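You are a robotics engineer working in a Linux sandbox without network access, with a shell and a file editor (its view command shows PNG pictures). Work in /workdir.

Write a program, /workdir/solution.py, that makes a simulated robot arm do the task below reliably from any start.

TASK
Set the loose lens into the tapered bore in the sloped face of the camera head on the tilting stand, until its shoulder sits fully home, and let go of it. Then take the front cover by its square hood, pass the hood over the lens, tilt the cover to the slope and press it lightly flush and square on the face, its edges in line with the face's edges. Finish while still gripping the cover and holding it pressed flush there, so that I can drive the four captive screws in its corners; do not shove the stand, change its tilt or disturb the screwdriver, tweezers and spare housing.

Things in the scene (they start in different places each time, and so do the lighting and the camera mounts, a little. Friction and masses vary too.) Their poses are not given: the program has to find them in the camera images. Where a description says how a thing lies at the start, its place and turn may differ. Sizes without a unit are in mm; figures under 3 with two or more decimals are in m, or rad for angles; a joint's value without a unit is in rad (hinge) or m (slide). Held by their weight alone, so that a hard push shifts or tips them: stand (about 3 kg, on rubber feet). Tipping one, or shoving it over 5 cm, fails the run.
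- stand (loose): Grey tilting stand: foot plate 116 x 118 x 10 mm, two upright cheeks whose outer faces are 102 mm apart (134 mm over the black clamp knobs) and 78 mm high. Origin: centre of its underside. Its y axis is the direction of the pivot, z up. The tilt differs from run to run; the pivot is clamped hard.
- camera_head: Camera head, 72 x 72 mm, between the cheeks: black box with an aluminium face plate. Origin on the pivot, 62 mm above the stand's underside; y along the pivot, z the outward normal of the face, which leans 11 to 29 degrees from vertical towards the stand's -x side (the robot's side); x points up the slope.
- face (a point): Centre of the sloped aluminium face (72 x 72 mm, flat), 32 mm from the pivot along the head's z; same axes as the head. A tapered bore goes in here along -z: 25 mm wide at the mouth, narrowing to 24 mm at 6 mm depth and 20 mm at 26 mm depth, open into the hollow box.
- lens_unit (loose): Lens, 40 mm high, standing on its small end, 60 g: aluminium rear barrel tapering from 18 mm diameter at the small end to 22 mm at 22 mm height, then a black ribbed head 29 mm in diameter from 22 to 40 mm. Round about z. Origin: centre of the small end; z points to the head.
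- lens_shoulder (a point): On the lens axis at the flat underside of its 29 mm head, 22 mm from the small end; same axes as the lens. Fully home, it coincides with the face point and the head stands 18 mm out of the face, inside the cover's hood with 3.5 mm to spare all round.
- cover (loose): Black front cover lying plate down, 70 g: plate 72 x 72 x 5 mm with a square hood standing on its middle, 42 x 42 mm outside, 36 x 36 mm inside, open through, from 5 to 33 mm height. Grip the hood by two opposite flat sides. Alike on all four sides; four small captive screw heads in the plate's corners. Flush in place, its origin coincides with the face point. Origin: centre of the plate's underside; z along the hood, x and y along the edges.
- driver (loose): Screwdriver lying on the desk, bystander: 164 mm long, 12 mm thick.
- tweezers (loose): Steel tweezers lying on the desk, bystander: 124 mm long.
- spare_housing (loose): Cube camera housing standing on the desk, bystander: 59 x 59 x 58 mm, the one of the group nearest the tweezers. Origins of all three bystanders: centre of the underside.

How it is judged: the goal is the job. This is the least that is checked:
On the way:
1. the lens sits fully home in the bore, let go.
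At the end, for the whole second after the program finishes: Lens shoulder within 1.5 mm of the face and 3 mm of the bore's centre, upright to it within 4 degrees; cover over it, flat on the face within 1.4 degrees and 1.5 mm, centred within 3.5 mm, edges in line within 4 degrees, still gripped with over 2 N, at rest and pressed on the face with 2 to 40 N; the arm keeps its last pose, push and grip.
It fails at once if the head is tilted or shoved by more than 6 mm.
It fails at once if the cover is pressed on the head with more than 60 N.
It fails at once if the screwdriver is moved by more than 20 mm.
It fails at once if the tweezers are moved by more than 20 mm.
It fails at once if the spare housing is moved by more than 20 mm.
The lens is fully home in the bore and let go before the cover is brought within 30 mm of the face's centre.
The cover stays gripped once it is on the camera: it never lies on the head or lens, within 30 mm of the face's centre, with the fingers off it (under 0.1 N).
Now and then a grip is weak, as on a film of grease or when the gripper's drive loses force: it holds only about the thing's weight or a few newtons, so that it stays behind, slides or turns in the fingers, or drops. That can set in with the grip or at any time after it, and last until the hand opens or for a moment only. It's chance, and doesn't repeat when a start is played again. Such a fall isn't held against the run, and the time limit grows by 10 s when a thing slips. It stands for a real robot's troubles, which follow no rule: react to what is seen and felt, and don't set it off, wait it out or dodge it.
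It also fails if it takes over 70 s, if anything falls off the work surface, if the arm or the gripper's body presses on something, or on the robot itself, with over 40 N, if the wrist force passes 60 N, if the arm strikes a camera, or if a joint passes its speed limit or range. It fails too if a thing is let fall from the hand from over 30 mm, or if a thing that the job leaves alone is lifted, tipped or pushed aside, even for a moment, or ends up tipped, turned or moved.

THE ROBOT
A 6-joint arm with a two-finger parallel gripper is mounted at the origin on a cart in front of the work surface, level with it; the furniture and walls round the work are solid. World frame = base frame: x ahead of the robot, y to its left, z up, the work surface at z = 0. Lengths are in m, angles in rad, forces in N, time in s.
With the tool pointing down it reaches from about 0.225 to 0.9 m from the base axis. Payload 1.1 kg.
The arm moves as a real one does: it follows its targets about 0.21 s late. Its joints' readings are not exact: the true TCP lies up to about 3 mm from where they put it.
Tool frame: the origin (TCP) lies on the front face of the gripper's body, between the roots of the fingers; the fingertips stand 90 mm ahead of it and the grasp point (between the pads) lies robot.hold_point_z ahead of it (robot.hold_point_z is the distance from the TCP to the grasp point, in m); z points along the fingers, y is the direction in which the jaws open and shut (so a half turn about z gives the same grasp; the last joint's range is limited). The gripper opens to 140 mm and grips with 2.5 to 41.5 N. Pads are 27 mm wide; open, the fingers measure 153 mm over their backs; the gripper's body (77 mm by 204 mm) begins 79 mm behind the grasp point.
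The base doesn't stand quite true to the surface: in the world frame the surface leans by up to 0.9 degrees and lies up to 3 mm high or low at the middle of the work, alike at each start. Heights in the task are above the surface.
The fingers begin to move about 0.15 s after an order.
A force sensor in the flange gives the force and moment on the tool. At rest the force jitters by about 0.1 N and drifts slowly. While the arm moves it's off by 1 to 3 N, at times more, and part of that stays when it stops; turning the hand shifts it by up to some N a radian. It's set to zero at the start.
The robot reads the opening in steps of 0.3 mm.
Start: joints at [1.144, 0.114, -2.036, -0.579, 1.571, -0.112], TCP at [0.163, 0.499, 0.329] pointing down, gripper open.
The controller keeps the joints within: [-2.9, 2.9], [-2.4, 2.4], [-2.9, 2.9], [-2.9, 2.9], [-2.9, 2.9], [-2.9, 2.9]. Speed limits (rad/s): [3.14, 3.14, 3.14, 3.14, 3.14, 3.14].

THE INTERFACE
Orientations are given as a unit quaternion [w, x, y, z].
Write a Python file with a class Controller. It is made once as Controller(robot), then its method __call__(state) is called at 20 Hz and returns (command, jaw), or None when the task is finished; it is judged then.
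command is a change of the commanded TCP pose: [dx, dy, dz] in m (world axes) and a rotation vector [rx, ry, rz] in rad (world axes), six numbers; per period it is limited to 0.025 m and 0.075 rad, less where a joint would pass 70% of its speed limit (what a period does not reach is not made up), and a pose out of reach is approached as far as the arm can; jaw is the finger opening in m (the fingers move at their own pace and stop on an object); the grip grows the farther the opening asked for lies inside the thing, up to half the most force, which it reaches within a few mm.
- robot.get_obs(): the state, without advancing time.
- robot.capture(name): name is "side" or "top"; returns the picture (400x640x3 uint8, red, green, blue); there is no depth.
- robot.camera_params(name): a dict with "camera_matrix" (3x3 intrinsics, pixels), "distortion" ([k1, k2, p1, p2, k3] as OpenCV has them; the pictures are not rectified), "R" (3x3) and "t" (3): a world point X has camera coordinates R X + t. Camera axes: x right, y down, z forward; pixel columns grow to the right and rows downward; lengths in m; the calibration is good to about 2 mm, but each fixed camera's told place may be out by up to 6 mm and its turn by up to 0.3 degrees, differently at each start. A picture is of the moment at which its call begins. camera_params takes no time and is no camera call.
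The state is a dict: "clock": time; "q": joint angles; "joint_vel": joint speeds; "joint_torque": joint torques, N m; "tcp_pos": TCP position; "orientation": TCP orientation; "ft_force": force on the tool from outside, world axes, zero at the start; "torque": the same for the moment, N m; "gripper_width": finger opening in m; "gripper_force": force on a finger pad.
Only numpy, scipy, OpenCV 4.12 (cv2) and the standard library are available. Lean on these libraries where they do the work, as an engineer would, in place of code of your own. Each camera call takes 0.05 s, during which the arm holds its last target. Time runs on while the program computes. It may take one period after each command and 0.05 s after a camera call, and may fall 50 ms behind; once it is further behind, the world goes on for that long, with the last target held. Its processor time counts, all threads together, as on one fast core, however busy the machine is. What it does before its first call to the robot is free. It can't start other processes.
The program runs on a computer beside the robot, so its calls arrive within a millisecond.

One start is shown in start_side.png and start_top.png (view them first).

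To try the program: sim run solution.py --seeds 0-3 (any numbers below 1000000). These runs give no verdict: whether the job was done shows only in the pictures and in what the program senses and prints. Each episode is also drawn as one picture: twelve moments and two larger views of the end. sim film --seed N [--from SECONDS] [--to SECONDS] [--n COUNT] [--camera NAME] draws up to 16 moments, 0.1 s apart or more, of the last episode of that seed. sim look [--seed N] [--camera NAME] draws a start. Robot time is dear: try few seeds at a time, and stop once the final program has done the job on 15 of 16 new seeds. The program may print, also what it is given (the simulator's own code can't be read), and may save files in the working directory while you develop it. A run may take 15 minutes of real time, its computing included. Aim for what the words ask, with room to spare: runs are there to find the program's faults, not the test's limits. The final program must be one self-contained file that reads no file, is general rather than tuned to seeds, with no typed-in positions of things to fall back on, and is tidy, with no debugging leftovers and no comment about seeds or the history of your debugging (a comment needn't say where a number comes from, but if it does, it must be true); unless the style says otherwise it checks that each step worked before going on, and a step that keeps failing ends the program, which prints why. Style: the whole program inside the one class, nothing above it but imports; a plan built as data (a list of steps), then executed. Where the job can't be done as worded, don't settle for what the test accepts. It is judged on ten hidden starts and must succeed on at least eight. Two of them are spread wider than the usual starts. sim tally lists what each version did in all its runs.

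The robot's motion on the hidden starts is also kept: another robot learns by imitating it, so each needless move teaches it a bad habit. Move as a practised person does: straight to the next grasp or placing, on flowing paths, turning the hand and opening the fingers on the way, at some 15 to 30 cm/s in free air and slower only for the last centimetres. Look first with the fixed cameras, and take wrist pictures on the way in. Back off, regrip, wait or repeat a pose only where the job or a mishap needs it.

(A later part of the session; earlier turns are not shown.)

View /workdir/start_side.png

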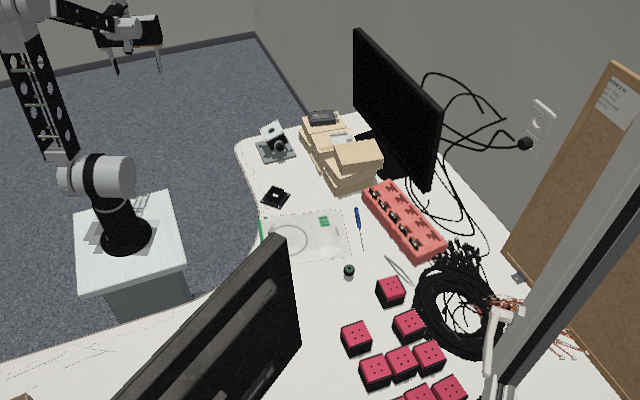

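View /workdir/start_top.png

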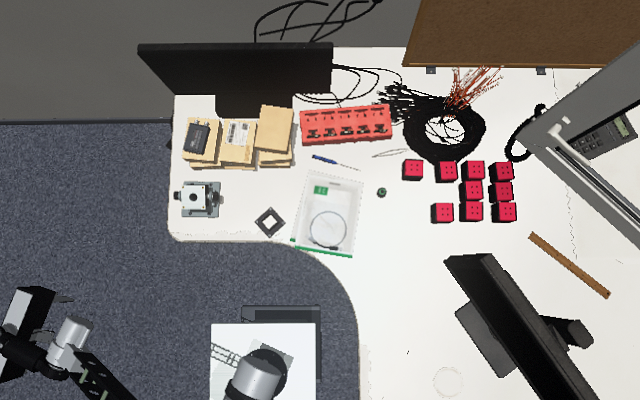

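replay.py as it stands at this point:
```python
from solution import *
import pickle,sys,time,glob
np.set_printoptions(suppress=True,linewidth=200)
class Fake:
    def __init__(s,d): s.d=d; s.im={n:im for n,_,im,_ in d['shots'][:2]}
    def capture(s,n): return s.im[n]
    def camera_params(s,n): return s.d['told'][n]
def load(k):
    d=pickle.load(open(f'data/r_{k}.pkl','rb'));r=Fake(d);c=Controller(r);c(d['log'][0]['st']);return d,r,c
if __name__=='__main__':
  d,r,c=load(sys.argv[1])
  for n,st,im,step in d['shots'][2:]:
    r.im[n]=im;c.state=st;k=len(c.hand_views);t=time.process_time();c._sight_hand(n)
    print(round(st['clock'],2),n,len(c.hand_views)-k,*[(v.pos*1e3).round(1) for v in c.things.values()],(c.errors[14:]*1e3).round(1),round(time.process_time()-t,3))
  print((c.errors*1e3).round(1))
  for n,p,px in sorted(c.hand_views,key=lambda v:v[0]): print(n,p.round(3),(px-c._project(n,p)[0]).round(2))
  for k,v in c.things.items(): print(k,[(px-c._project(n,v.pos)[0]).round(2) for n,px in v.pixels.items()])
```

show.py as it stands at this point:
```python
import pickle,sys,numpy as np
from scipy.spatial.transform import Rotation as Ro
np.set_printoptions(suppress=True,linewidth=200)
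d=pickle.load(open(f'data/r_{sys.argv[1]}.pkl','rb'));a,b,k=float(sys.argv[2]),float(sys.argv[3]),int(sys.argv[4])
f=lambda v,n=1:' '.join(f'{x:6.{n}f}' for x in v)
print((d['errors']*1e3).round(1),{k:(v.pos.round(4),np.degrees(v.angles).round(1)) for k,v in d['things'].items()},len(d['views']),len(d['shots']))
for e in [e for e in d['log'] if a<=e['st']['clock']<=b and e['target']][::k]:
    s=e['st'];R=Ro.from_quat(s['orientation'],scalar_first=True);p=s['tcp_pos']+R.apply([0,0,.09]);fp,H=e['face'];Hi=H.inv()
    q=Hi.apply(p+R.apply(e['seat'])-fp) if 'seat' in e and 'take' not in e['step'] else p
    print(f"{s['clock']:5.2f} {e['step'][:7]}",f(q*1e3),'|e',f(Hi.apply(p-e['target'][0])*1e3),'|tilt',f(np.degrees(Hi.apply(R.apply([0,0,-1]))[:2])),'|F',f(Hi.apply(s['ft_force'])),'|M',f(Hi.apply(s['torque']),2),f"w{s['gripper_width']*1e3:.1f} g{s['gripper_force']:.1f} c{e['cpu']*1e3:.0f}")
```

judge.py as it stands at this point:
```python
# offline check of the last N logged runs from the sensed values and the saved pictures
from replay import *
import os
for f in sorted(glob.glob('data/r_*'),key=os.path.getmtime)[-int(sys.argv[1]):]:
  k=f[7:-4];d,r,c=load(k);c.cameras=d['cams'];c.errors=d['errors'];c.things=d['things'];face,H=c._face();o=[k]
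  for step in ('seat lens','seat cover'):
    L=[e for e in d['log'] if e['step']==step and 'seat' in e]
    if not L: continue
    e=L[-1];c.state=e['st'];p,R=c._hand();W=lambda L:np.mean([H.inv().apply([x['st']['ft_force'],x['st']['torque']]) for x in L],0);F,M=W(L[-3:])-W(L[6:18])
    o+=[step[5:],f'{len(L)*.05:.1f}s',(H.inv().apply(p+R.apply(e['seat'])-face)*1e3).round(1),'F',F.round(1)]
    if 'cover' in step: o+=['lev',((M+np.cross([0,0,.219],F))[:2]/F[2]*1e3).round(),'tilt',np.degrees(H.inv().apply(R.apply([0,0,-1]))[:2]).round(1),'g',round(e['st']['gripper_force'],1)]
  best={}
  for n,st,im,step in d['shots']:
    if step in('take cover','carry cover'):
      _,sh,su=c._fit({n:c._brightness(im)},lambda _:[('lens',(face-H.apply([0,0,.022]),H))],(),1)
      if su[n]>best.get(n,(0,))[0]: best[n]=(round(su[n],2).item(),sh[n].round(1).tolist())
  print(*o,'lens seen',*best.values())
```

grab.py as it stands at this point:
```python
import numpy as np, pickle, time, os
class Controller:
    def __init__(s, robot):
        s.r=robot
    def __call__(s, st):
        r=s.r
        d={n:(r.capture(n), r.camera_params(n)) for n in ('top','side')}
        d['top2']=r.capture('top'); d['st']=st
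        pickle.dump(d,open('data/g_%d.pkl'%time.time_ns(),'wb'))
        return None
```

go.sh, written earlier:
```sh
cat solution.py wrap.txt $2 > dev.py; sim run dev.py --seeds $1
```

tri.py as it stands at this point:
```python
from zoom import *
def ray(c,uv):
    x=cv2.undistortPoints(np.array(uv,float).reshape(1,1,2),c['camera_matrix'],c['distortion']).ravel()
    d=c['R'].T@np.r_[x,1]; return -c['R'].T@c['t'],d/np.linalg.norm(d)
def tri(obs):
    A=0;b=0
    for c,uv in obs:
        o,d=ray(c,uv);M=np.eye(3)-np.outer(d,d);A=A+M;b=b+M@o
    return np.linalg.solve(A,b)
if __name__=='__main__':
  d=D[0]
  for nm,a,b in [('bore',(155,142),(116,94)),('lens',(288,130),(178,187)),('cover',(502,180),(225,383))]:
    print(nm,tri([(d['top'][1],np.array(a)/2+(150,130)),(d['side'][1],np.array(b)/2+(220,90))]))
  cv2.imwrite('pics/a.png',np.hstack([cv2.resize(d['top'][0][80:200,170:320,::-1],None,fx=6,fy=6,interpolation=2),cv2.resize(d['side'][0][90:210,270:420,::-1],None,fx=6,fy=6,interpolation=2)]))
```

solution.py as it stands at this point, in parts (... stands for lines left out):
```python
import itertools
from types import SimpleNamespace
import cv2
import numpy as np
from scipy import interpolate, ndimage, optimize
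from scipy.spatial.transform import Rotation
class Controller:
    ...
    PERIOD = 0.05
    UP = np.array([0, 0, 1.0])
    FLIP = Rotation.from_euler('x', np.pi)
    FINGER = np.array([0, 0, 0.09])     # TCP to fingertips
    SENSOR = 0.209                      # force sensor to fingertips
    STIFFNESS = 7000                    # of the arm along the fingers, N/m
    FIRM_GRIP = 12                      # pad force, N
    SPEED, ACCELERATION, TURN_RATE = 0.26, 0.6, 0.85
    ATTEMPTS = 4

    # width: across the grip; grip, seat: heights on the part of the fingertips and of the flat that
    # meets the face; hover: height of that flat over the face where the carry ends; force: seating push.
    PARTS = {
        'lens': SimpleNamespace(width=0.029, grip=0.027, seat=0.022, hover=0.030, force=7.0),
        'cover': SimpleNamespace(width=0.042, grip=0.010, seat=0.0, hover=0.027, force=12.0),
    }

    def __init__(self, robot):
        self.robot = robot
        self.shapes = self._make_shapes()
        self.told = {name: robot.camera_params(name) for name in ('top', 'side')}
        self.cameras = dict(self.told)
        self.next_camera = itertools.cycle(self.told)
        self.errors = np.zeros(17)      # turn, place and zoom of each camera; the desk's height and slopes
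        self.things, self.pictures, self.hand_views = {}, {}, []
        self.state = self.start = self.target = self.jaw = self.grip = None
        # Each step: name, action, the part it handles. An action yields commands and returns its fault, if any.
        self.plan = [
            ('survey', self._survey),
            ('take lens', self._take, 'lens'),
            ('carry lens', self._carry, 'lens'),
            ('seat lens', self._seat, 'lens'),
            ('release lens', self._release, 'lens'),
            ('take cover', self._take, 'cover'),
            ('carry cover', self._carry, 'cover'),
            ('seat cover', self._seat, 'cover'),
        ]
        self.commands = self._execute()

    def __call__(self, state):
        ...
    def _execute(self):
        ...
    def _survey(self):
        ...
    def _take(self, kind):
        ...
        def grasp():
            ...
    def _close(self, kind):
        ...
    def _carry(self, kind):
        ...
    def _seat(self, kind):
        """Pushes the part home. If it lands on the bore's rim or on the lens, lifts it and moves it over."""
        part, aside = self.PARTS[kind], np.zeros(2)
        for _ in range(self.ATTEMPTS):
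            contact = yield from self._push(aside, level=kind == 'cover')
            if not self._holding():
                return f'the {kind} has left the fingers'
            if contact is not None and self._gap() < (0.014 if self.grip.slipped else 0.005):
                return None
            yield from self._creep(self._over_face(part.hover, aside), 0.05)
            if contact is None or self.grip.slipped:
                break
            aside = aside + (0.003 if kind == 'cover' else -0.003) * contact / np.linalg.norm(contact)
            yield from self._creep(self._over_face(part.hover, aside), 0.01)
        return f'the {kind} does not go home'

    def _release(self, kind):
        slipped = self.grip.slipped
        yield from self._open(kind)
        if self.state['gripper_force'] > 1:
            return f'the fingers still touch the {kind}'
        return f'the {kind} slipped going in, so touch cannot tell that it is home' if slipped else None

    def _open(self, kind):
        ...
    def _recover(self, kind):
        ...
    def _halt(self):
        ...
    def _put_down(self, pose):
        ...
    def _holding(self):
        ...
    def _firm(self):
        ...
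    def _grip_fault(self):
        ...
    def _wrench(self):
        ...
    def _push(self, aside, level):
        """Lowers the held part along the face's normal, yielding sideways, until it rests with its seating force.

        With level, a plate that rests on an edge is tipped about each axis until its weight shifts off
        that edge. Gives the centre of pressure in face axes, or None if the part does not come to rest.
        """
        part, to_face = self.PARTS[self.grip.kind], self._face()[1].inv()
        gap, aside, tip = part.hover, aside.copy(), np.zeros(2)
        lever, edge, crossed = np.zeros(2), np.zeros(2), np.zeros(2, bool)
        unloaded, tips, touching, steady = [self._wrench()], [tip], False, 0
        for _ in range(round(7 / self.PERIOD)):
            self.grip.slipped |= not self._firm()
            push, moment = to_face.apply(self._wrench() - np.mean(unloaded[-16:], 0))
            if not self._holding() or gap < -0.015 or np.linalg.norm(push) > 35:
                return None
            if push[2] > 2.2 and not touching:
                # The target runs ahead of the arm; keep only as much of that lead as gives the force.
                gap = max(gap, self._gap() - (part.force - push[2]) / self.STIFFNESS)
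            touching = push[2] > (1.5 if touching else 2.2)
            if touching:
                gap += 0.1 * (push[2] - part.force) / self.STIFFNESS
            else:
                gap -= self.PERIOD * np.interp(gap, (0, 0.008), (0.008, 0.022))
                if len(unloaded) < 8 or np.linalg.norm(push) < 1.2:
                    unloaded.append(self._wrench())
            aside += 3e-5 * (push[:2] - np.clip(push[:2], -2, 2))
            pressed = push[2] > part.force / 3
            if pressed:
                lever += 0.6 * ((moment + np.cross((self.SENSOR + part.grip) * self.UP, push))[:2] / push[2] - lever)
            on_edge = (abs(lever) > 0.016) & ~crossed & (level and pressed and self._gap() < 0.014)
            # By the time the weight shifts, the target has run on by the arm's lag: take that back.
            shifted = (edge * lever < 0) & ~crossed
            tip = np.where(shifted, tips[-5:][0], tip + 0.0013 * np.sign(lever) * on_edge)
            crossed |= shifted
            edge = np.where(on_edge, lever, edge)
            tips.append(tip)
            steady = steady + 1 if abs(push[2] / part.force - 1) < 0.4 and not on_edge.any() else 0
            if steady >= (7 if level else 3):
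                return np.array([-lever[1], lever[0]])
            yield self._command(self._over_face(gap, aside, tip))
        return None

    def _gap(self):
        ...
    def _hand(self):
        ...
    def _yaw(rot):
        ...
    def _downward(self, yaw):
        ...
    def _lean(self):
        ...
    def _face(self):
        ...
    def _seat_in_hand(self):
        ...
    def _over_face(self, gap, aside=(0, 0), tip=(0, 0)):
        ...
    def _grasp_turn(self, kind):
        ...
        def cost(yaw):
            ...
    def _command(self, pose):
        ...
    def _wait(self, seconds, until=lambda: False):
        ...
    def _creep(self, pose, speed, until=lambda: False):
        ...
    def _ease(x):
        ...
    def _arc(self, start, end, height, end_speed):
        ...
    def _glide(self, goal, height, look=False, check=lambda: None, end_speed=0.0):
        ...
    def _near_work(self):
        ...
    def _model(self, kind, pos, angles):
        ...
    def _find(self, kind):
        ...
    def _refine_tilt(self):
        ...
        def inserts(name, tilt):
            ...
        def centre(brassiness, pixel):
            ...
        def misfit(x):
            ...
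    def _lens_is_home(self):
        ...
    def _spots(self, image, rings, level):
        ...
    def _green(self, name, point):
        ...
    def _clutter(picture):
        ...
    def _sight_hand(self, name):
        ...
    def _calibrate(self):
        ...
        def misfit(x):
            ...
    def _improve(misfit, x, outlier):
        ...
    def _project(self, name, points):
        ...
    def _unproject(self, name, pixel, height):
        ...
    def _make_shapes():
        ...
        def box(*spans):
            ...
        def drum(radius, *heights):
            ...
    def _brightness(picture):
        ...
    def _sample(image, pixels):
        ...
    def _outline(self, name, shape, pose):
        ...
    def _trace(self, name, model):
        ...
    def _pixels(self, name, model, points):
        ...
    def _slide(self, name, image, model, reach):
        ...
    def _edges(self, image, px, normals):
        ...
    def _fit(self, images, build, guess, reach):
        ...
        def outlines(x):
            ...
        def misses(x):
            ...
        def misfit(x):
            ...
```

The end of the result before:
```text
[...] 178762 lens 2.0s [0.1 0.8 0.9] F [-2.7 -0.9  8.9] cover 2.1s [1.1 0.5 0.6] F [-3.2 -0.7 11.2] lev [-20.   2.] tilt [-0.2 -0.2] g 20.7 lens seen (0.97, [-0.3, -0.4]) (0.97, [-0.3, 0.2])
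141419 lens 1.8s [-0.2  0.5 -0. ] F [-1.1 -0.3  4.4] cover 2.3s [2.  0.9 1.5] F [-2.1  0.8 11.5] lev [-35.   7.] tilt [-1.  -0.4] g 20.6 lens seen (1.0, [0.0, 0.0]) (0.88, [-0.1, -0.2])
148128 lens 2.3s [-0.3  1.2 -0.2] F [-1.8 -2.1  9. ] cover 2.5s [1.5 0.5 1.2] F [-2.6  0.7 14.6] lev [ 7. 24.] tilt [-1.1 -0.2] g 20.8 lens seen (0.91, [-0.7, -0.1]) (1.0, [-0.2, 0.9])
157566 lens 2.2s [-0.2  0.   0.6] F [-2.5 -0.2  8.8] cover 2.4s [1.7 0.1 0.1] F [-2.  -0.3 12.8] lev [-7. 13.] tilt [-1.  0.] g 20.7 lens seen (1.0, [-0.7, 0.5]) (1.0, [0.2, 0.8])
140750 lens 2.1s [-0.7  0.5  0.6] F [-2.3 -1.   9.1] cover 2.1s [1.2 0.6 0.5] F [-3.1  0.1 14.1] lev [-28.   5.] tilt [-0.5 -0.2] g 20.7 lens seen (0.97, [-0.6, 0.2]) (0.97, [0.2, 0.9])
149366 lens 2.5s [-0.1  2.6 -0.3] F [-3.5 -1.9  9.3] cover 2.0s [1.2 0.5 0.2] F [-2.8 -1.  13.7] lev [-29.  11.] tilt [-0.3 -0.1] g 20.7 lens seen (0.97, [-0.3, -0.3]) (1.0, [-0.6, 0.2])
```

```bash
cd /workdir; sed -i "s/^        e = dict(st=st/        if st['clock'] > getattr(s, 'STOP', 66): out = None\n&/" wrap.txt; echo "    STOP = 14" > stop.txt; ls -t pics | head -3; cp pics/film_*_17.png pics/b.png; bash go.sh 17 stop.txt | tee o.txt; k=$(grep -o 'log [0-9]*' o.txt | cut -c5-); python3 replay.py $k; python3 show.py $k 7 14 4
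```

View /workdir/pics/b.png

```text
film_29_19.png
film_29_18.png
film_29_17.png
seed 17: ran (15.34 s, 0.14 s of it while the program computed)
  peaks (forces smoothed over 0.04 s; joint_speed as a share of its limit): {'wrist_N': 17.39, 'joint_speed': 0.3}
  printed:
    log 145246
seed 17 drawn, picture: /workdir/pics/film_30_17.png
1 run
3.39 top 1 [525.6 198.5  92.1] [ 386.8 -368.6   -1.1] [526.  -15.2  -1.1] [-1.  -0.3  0.4] 0.018
3.74 side 1 [525.9 198.5  92.6] [ 386.9 -368.5   -0.8] [526.3 -15.2  -0.6] [-0.6 -0.2  0.5] 0.02
4.09 top 1 [526.  198.4  92.6] [ 387.  -369.1   -0.5] [526.4 -15.5  -0.5] [-0.5 -0.2  0.1] 0.019
4.44 side 1 [526.  198.4  93.1] [ 387.  -369.     0.2] [526.4 -15.4   0.1] [ 0.1  0.  -0.3] 0.02
5.54 top 1 [526.  198.4  93.1] [ 387.1 -369.3    0.4] [526.5 -15.5   0.2] [ 0.2  0.1 -0.5] 0.018
5.89 side 1 [526.  198.4  93.2] [ 387.1 -369.3    0.5] [526.5 -15.5   0.3] [ 0.3  0.1 -0.6] 0.02
6.19 top 1 [526.  198.3  93.3] [ 387.1 -369.4    0.5] [526.5 -15.6   0.4] [ 0.4  0.1 -0.6] 0.019
6.49 side 1 [526.  198.3  93.1] [ 387.1 -369.4    0.5] [526.5 -15.6   0.3] [ 0.3  0.1 -0.8] 0.02
6.79 top 1 [526.  198.5  93. ] [ 387.1 -369.3    0.5] [526.4 -15.5   0.2] [ 0.2  0.1 -0.9] 0.018
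7.09 side 1 [526.  198.6  92.5] [ 387.1 -369.4    0.4] [526.4 -15.5  -0.1] [-0.1 -0.  -1.6] 0.02
7.44 top 1 [525.8 198.5  92.5] [ 387.1 -369.4    0.4] [526.3 -15.5  -0.1] [-0.1 -0.  -1.6] 0.019
7.79 side 1 [525.8 198.6  92.5] [ 387.1 -369.4    0.4] [526.3 -15.5  -0.2] [-0.1 -0.  -1.7] 0.02
[-2.1 -1.3  1.6 -0.2  2.3  1.2 -0.6 -1.6 -0.9  0.2 -1.1  3.1 -2.   0.9 -0.1 -0.  -1.7]
side [ 0.357 -0.257  0.334] [ 0.03 -0.1 ]
side [ 0.385 -0.364  0.219] [-0.03  0.19]
side [ 0.391 -0.352  0.246] [-0.06  0.13]
side [ 0.41  -0.223  0.313] [0.01 0.  ]
side [ 0.427 -0.072  0.322] [ 0.01 -0.15]
side [0.452 0.104 0.311] [ 0.01 -0.02]
top [ 0.333 -0.173  0.361] [0.2  0.05]
top [ 0.377 -0.329  0.284] [-0.06  0.03]
top [ 0.387 -0.368  0.193] [-0.16  0.08]
top [ 0.401 -0.295  0.291] [-0.08 -0.  ]
top [ 0.419 -0.148  0.321] [ 0.07 -0.  ]
top [0.437 0.017 0.318] [ 0.01 -0.1 ]
stand [array([-0.01, -0.05]), array([-0.05,  0.04])]
lens [array([-0.,  0.])]
cover [array([0.01, 0.05]), array([ 0.05, -0.03])]
[-2.1 -1.3  1.6 -0.2  2.3  1.2 -0.6 -1.6 -0.9  0.2 -1.1  3.1 -2.   0.9 -0.1 -0.  -1.7] {'stand': (array([0.5258, 0.1986, 0.0925]), array([ 4.9, 14.9])), 'lens': (array([ 0.3871, -0.3694,  0.0004]), array([], dtype=float64)), 'cover': (array([ 0.5263, -0.0155, -0.0002]), array([50.6]))} 12 14
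 7.04 carry l  -79.1 -275.1   87.6 |e  -18.7  -71.1    7.1 |tilt    6.1    0.1 |F   -0.3    0.1   -0.3 |M  -0.01   0.14   0.01 w27.8 g20.8 c0
 7.29 carry l  -60.3 -212.8   82.7 |e  -16.5  -64.7    8.5 |tilt    3.8    0.0 |F    0.1    0.5   -0.7 |M  -0.01   0.20   0.02 w27.8 g20.8 c0
 7.54 carry l  -42.7 -149.3   74.8 |e  -17.2  -63.0    9.8 |tilt    1.9   -0.0 |F    0.9    2.0   -1.3 |M   0.07   0.16   0.00 w27.8 g20.8 c0
 7.74 carry l  -28.4 -101.1   67.8 |e  -18.1  -66.1   14.6 |tilt    0.8   -0.0 |F   -0.9   -0.6   -0.5 |M  -0.01   0.17  -0.00 w27.8 g20.8 c0
 7.99 carry l  -12.0  -44.2   55.7 |e   -9.5  -35.8   13.9 |tilt    0.1   -0.1 |F   -0.3   -0.7   -0.7 |M   0.06   0.22  -0.00 w27.8 g20.8 c0
 8.19 carry l   -4.0  -16.0   45.3 |e   -3.9  -15.6   12.8 |tilt   -0.0   -0.1 |F    0.0    0.3    0.1 |M   0.03   0.21   0.00 w27.8 g20.8 c0
 8.39 seat le   -1.1   -3.6   35.0 |e   -1.1   -3.6    7.2 |tilt    0.0   -0.0 |F   -0.4    0.5   -1.2 |M   0.00   0.20   0.03 w27.8 g20.8 c0
 8.59 seat le   -0.4   -0.7   28.8 |e   -0.4   -0.7    5.4 |tilt    0.0   -0.0 |F   -0.1   -0.4   -0.2 |M   0.01   0.21  -0.00 w27.8 g20.8 c0
 8.79 seat le   -0.2   -0.1   24.3 |e   -0.2   -0.1    5.3 |tilt    0.0   -0.0 |F    0.0    0.1   -0.3 |M  -0.01   0.22   0.01 w27.8 g20.8 c0
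 8.99 seat le   -0.2    0.1   19.8 |e   -0.2    0.1    5.2 |tilt    0.0   -0.0 |F    0.1    0.3   -0.2 |M  -0.01   0.22   0.02 w27.8 g20.8 c0
 9.19 seat le   -0.3    0.3   15.3 |e   -0.3    0.3    5.1 |tilt    0.0   -0.0 |F    0.2    0.6   -0.2 |M  -0.04   0.22   0.02 w27.8 g20.8 c1
 9.39 seat le   -0.3    0.5   10.9 |e   -0.3    0.5    5.0 |tilt    0.0   -0.0 |F    0.3   -0.4    0.0 |M  -0.02   0.21   0.02 w27.8 g20.8 c0
 9.59 seat le   -0.4    0.8    6.6 |e   -0.4    0.8    3.9 |tilt    0.0   -0.0 |F   -0.0   -0.2    0.1 |M  -0.02   0.22   0.00 w27.8 g20.8 c0
 9.79 seat le    1.3    0.7    6.0 |e    1.5    0.8   -1.0 |tilt   -0.3   -0.1 |F   -5.3   -3.0   12.4 |M  -0.44   1.45   0.01 w27.8 g20.8 c0
 9.99 seat le    0.7    0.6    6.3 |e    1.1    0.7   -0.5 |tilt   -0.1   -0.1 |F    0.2   -0.4    1.4 |M  -0.08   0.14  -0.01 w27.8 g20.8 c0
10.19 seat le    0.2    0.4    6.2 |e    0.5    0.6    2.9 |tilt   -0.0   -0.1 |F    0.2    0.1    1.8 |M   0.04   0.15  -0.01 w27.8 g20.8 c1
10.39 seat le    0.7    0.5    6.0 |e    1.1    0.6    0.2 |tilt   -0.2   -0.1 |F   -2.9   -1.3   11.5 |M  -0.21   0.95   0.02 w27.8 g20.8 c0
10.59 seat le    0.6    0.4    6.1 |e    1.0    0.5   -2.2 |tilt   -0.2   -0.1 |F   -0.9   -0.5    6.9 |M  -0.03   0.49   0.01 w27.8 g20.8 c0
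10.79 seat le   -1.1    0.1    6.6 |e   -0.8    0.1  -11.3 |tilt    0.1   -0.0 |F    0.0    0.3   -1.0 |M  -0.00   0.25   0.01 w27.8 g20.8 c0
10.99 seat le   -0.7   -0.3   14.9 |e   -0.7   -0.3  -12.6 |tilt    0.1   -0.0 |F    0.0    0.2   -0.9 |M   0.01   0.23   0.01 w27.8 g20.8 c0
11.19 seat le   -0.0   -0.6   24.7 |e   -0.2    0.7   -5.3 |tilt    0.0   -0.0 |F    0.1   -0.0   -0.9 |M   0.00   0.22   0.00 w27.8 g20.8 c0
11.39 seat le    0.1   -0.7   29.0 |e   -0.4    2.3   -1.0 |tilt   -0.0   -0.0 |F   -0.1   -0.4   -0.9 |M   0.02   0.25  -0.00 w27.8 g20.8 c0
11.59 seat le   -0.2   -1.6   29.2 |e   -0.7    1.4    3.6 |tilt    0.1   -0.0 |F    0.2   -0.1   -0.6 |M  -0.01   0.24   0.01 w27.8 g20.8 c0
11.79 seat le   -0.0   -2.5   26.4 |e   -0.5    0.5    5.2 |tilt    0.1   -0.0 |F    0.4   -0.2   -0.1 |M  -0.01   0.23   0.01 w27.8 g20.8 c0
11.99 seat le   -0.6   -2.8   21.5 |e   -1.0    0.1    4.7 |tilt    0.1   -0.0 |F    0.3   -0.4    0.0 |M  -0.01   0.23   0.01 w27.8 g20.8 c0
12.19 seat le   -0.3   -2.9   17.2 |e   -0.8    0.1    4.8 |tilt    0.1   -0.0 |F    0.2   -0.2   -0.2 |M  -0.01   0.21   0.01 w27.8 g20.8 c2
12.39 seat le    0.1   -2.8   13.0 |e   -0.4    0.2    5.0 |tilt    0.1   -0.0 |F   -0.1    0.1   -0.3 |M  -0.02   0.21   0.03 w27.8 g20.8 c0
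12.59 seat le    0.2   -2.8    8.7 |e   -0.3    0.2    4.5 |tilt    0.0   -0.0 |F   -0.2   -0.1   -0.2 |M  -0.01   0.20   0.00 w27.8 g20.8 c0
12.79 seat le    1.5   -2.5    5.9 |e    1.1    0.4   -0.5 |tilt   -0.2   -0.1 |F   -3.1   -0.9   12.5 |M  -0.20   0.89  -0.01 w27.8 g20.8 c0
12.99 seat le    1.9   -2.4    6.1 |e    1.6    0.5   -0.5 |tilt   -0.3   -0.1 |F   -0.1   -0.3    3.5 |M   0.05   0.23   0.00 w27.8 g20.8 c0
13.19 seat le    1.3   -2.5    6.2 |e    1.0    0.4   -0.2 |tilt   -0.1   -0.1 |F    0.8    0.1    1.8 |M   0.03   0.13  -0.01 w27.8 g20.8 c0
13.39 seat le    0.9   -2.6    6.1 |e    0.6    0.3    0.1 |tilt   -0.1   -0.1 |F    0.9   -0.3    2.6 |M   0.04   0.09  -0.01 w27.8 g20.8 c1
13.59 seat le    0.8   -2.6    6.1 |e    0.5    0.3    0.3 |tilt   -0.0   -0.1 |F    0.8   -0.0    3.8 |M   0.06   0.01   0.00 w27.8 g20.8 c0
13.79 seat le    0.7   -2.7    6.1 |e    0.4    0.3    0.4 |tilt   -0.0   -0.1 |F    0.9   -0.2    4.3 |M   0.06  -0.03  -0.01 w27.8 g20.8 c1
13.99 seat le    0.6   -2.7    6.0 |e    0.3    0.3    0.5 |tilt   -0.1   -0.1 |F    0.6    0.1    6.0 |M   0.07   0.07  -0.00 w27.8 g20.8 c0
```

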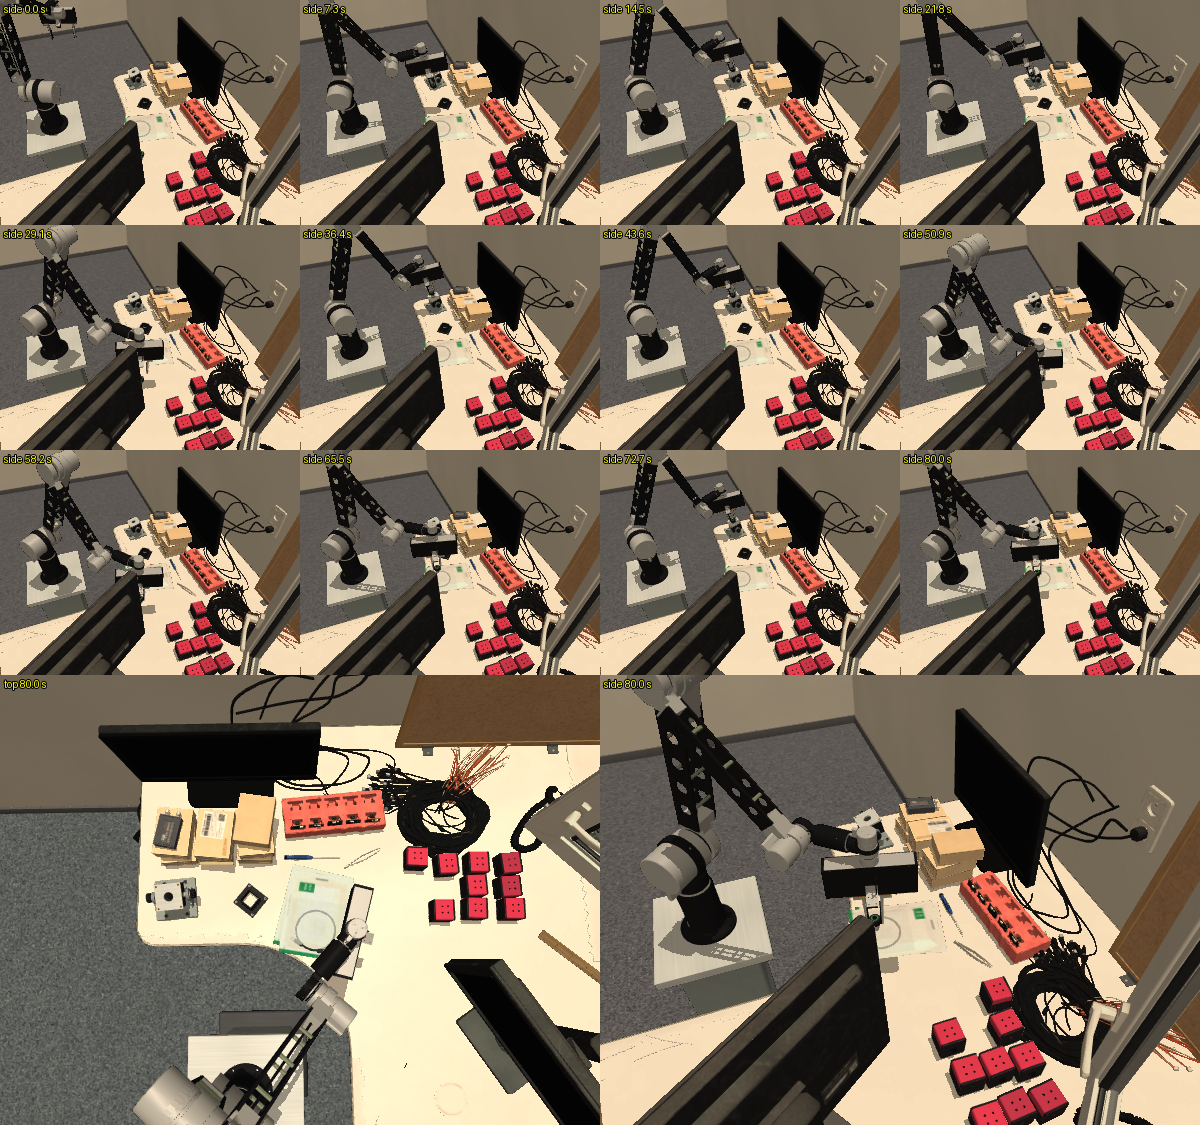

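```bash
cd /workdir; python3 - <<'E'
s=open('solution.py').read()
s=s.replace("self._gap() < (0.014 if self.grip.slipped else 0.005)","self._gap() < self.ENTERED").replace("self._gap() < 0.014","self._gap() < self.ENTERED")
s=s.replace("    SPEED, ACC","    ENTERED = 0.012                     # a part that stops higher over the face has landed on the rim or the lens\n    SPEED, ACC")
s=s.replace("grip=0.027,","grip=0.026,")
s=s.replace("        slipped = self.grip.slipped\n","        doubtful = self.grip.slipped or abs(self._gap()) > 0.007\n")
s=s.replace("f'the {kind} slipped going in, so touch cannot tell that it is home' if slipped else None","f'touch alone cannot tell that the {kind} is home' if doubtful else None")
open('solution.py','w').write(s)
w=open('wrap.txt').read()
w=w.replace("            key = abs","            s.step = 'end'; s.robot.capture('top'); s.robot.capture('side')\n            key = abs")
open('wrap.txt','w').write(w)
E
cat > drop.txt <<'E'
    def _command(s, pose):
        c, j = super()._command(pose)
        if s.step == 'carry lens' and s._hand()[0][2] > .075 and not hasattr(s, 'dropped'): s.dropped = s.state['clock']
        if s.state['clock'] < getattr(s, 'dropped', -9) + .2: j = .033
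        return c, j
E
bash go.sh 20-23 drop.txt | grep -v printed; bash go.sh 17;  bash go.sh 24-26 | grep -v printed; python3 judge.py 4
cat > ends.py <<'E'
from replay import *
import os
T=[]
for f in sorted(glob.glob('data/r_*'),key=os.path.getmtime)[-int(sys.argv[1]):]:
  k=f[7:-4];d,r,c=load(k);c.cameras=d['cams'];c.errors=d['errors'];c.things=d['things'];face,H=c._face();I={}
  c.state=d['shots'][-1][1];hp,hR=c._hand()
  def box(*sp): return H.inv().apply(hp+hR.apply(np.array(list(itertools.product(*sp)))/1e3)-face)
  c.shapes['cover']=(c.shapes['cover'][0],[box((-23,23),(-104,104),(-195,-100)),box((-15,15),(-30,30),(-100,0)),box((-75,-15),(-16,16),(-140,-85))],1)
  for n,st,im,_ in d['shots'][-2:]:
    I[n]=c._brightness(im);u=c._project(n,face)[0].round().astype(int);w=24;K=5
    o=cv2.resize(im[u[1]-w:u[1]+w,u[0]-w:u[0]+w,::-1],None,fx=K,fy=K,interpolation=2)
    for q in c._project(n,face+H.apply([(x,y,.005) for x in(-.036,.036) for y in(-.036,.036)])): cv2.circle(o,tuple(((q-u+w+.5)*K).astype(int)),2,(0,0,255),-1)
    T.append(o)
  a,sh,su=c._fit({'top':I['top']},lambda a:[('cover',(face,H*Rotation.from_euler('z',a[0])))],(0.,),1)
  # corner screw heads, both cameras
  obs=[]
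  for n in I:
    for sx,sy in itertools.product((-1,1),(-1,1)):
      p=c._project(n,face+H.apply([sx*.03,sy*.03,.0065]))[0]
  off=H.inv().apply(c._unproject('top',c._project('top',face)[0]*2+sh['top']-c.things['stand'].pixels['top'],face[2])-face)
  print(k,'cover offset seen from top, mm',(off[:2]*1e3).round(1),'yaw',np.degrees(a).round(1),round(su['top'],2))
while len(T)%8: T.append(T[0]*0)
cv2.imwrite('pics/a.png',np.vstack([np.hstack(T[i:i+8]) for i in range(0,len(T),8)]))
E
python3 ends.py 4
```

View /workdir/pics/a.png

```text
seed 20: stopped at 4.38 s: the force at the wrist passed 60 N (4.38 s, 0.15 s of it while the program computed)
  peaks (forces smoothed over 0.04 s; joint_speed as a share of its limit): {'wrist_N': 60.66, 'joint_speed': 0.28}
seed 21: ran (2.36 s, 0.56 s of it while the program computed)
  peaks (forces smoothed over 0.04 s; joint_speed as a share of its limit): {'wrist_N': 0.02, 'joint_speed': 0.0}
    0.0 s, survey: the stand is not to be seen
    0.0 s, survey: the stand is not to be seen
    0.0 s, survey: the stand is not to be seen
    0.0 s, survey: the stand is not to be seen
    Giving up: "survey" failed 4 times.
    log 181057
seed 22: ran (14.43 s, 0.13 s of it while the program computed)
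  peaks (forces smoothed over 0.04 s; joint_speed as a share of its limit): {'wrist_N': 2.67, 'joint_speed': 0.29}
    6.6 s, carry lens: the grip on the lens is weak
    Giving up: the lens is not to be seen where it can be taken.
    log 165157
seed 23: stopped at 10.88 s: the force at the wrist passed 60 N (10.88 s, 0.11 s of it while the program computed)
  peaks (forces smoothed over 0.04 s; joint_speed as a share of its limit): {'wrist_N': 60.62, 'joint_speed': 0.24}
    6.4 s, carry lens: the grip on the lens is weak
    10.8 s, take lens: the hand met something on the way
seed 20 drawn, picture: /workdir/pics/film_34_20.png
seed 22 drawn, picture: /workdir/pics/film_34_22.png
seed 23 drawn, picture: /workdir/pics/film_34_23.png
4 run
seed 17: ran (25.78 s, 0.13 s of it while the program computed)
  peaks (forces smoothed over 0.04 s; joint_speed as a share of its limit): {'wrist_N': 16.58, 'joint_speed': 0.42}
  printed:
    14.9 s, carry cover: the grip on the cover is weak
    Holding the cover flush over the lens, gripped with 21 N.
    log 145246
seed 17 drawn, picture: /workdir/pics/film_35_17.png
1 run
seed 24: ran (18.52 s, 0.12 s of it while the program computed)
  peaks (forces smoothed over 0.04 s; joint_speed as a share of its limit): {'wrist_N': 16.04, 'joint_speed': 0.3}
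    Holding the cover flush over the lens, gripped with 21 N.
    log 143031
seed 25: ran (18.67 s, 0.17 s of it while the program computed)
  peaks (forces smoothed over 0.04 s; joint_speed as a share of its limit): {'wrist_N': 10.89, 'joint_speed': 0.22}
    Holding the cover flush over the lens, gripped with 21 N.
    log 186963
seed 26: ran (19.33 s, 0.18 s of it while the program computed)
  peaks (forces smoothed over 0.04 s; joint_speed as a share of its limit): {'wrist_N': 16.63, 'joint_speed': 0.4}
    Holding the cover flush over the lens, gripped with 21 N.
    log 159961
seed 24 drawn, picture: /workdir/pics/film_38_24.png
seed 25 drawn, picture: /workdir/pics/film_38_25.png
seed 26 drawn, picture: /workdir/pics/film_38_26.png
3 run
145246 lens 2.3s [0.7 1.9 4.8] F [-1.8 -0.8  8.5] cover 2.2s [2.1 1.3 1.9] F [-2.   0.  10.7] lev [-10. -25.] tilt [ 0.1 -0.5] g 20.7 lens seen (0.94, [-0.4, 0.5]) (0.87, [-0.8, -0.3])
186963 lens 1.7s [0.1 0.7 1.4] F [-0.6  0.   4.5] cover 2.2s [2.1 1.  5.2] F [-2.1 -0.  10.1] lev [19. -2.] tilt [-0.4  0. ] g 20.7 lens seen (1.0, [-0.3, 0.1]) (0.97, [-0.3, -0.2])
143031 lens 1.9s [ 0.2  0.4 -0.5] F [-1.5  0.1  6.8] cover 2.1s [2.  0.3 0.5] F [-3.2  0.3 15.8] lev [-9. 14.] tilt [-0.5 -0. ] g 20.7 lens seen (1.0, [-0.6, 0.3]) (0.94, [0.2, 0.9])
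159961 lens 2.6s [-0.4 -1.1  1.4] F [-1.8  0.1  8.7] cover 2.9s [-0.2  0.1  1. ] F [-2.4  0.   8.6] lev [  6. -45.] tilt [1.4 0. ] g 20.8 lens seen (1.0, [-0.5, 0.8]) (0.94, [0.4, 0.6])
145246 cover offset seen from top, mm [1.8 2. ] yaw [0.4] 0.89
186963 cover offset seen from top, mm [3.7 5.6] yaw [3.6] 0.78
143031 cover offset seen from top, mm [ 0.1 -3.5] yaw [1.3] 0.93
159961 cover offset seen from top, mm [-9.3 -5. ] yaw [0.5] 0.32
```

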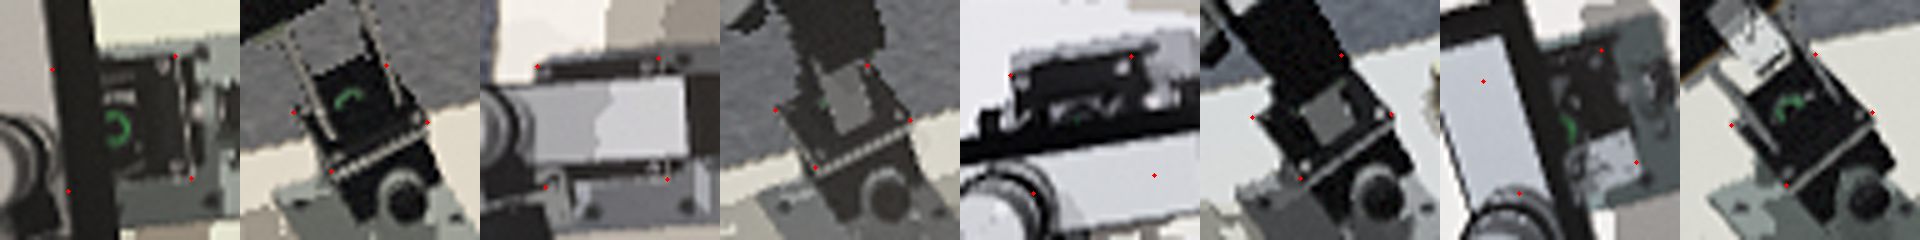

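View /workdir/pics/film_34_20.png

View /workdir/pics/film_34_23.png

```bash
cd /workdir; sim run grab.py --seeds 20 | tail -1; cat > t7.py <<'E'
from replay import *
T=[]
for k in sys.argv[1:]:
    d=pickle.load(open(f'data/r_{k}.pkl','rb'))
    T.append(np.hstack([cv2.resize(d['shots'][-2][2][120:290,150:450,::-1],None,fx=3,fy=3,interpolation=2),cv2.resize(d['shots'][-1][2][90:345,220:420,::-1],None,fx=2,fy=2,interpolation=2)]))
cv2.imwrite('pics/a.png',np.vstack(T))
E
python3 t7.py 181057 165157
```

View /workdir/pics/a.png

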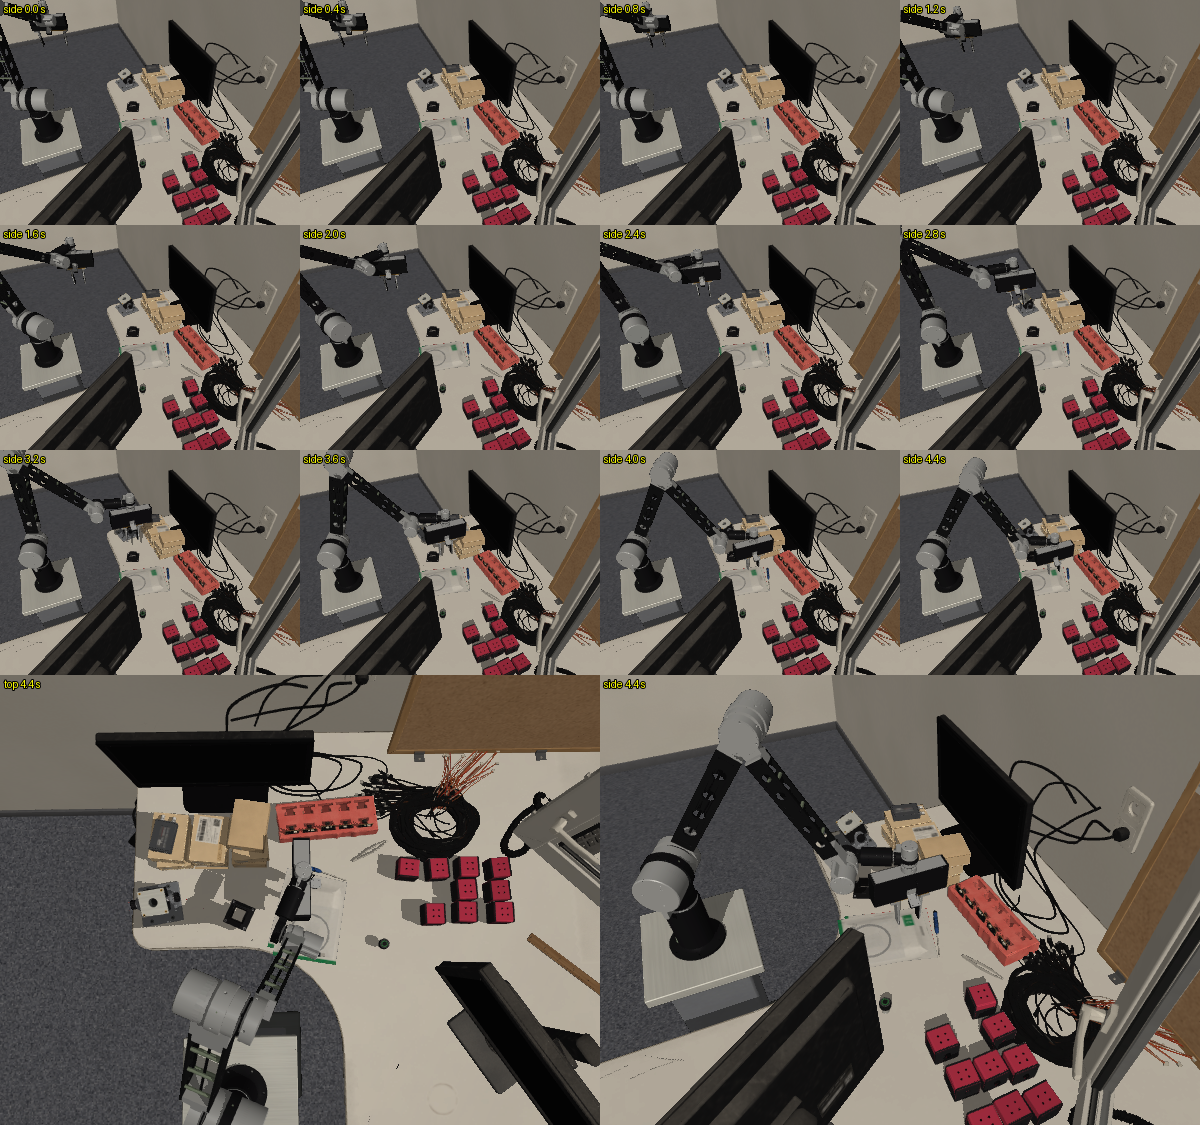

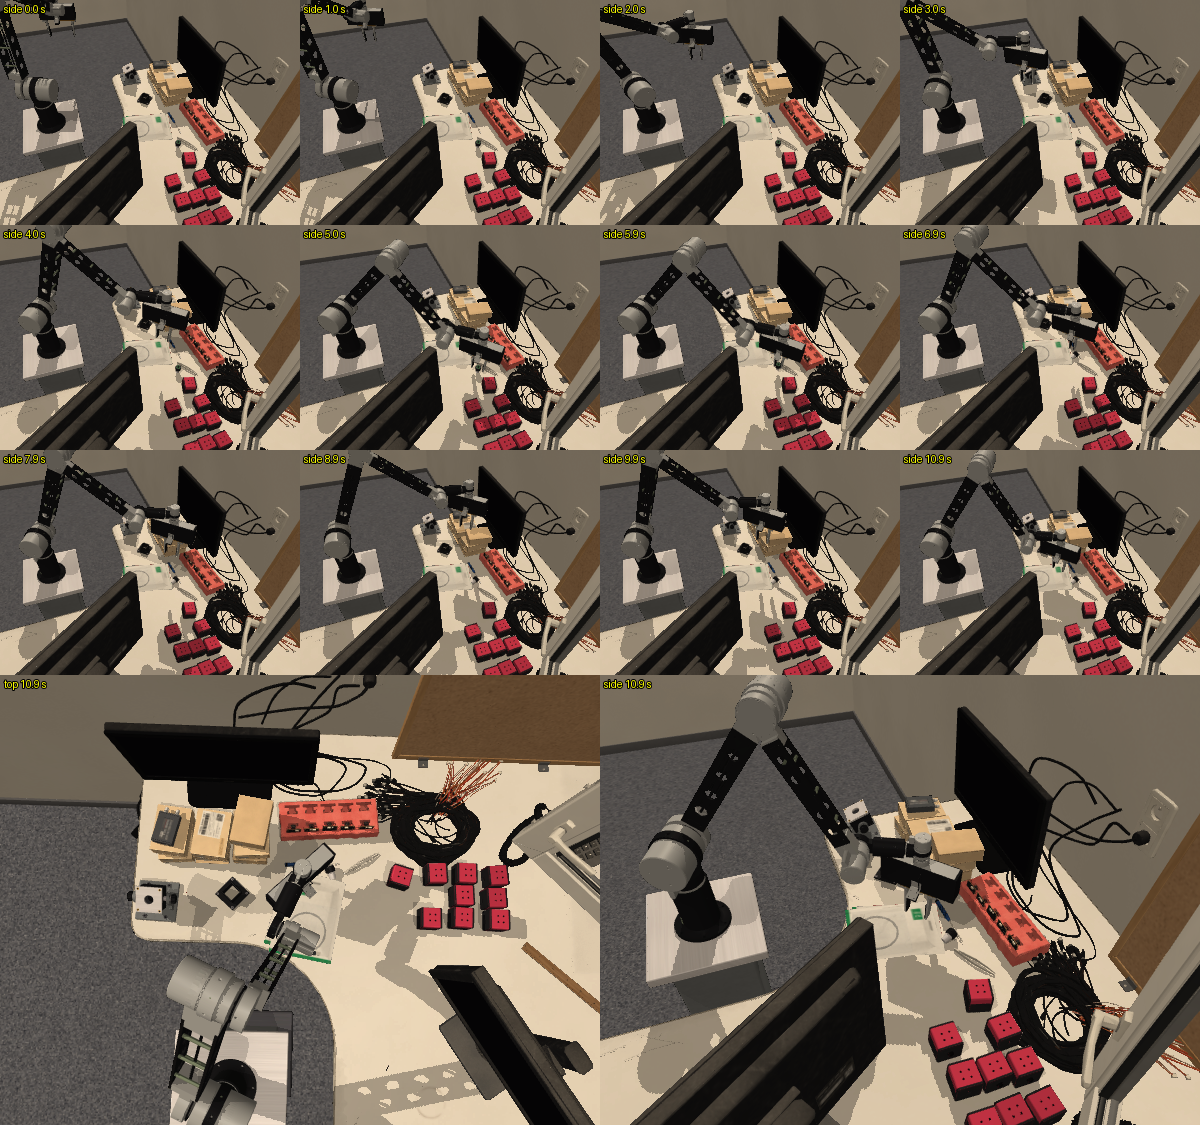

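```text
1 run
```

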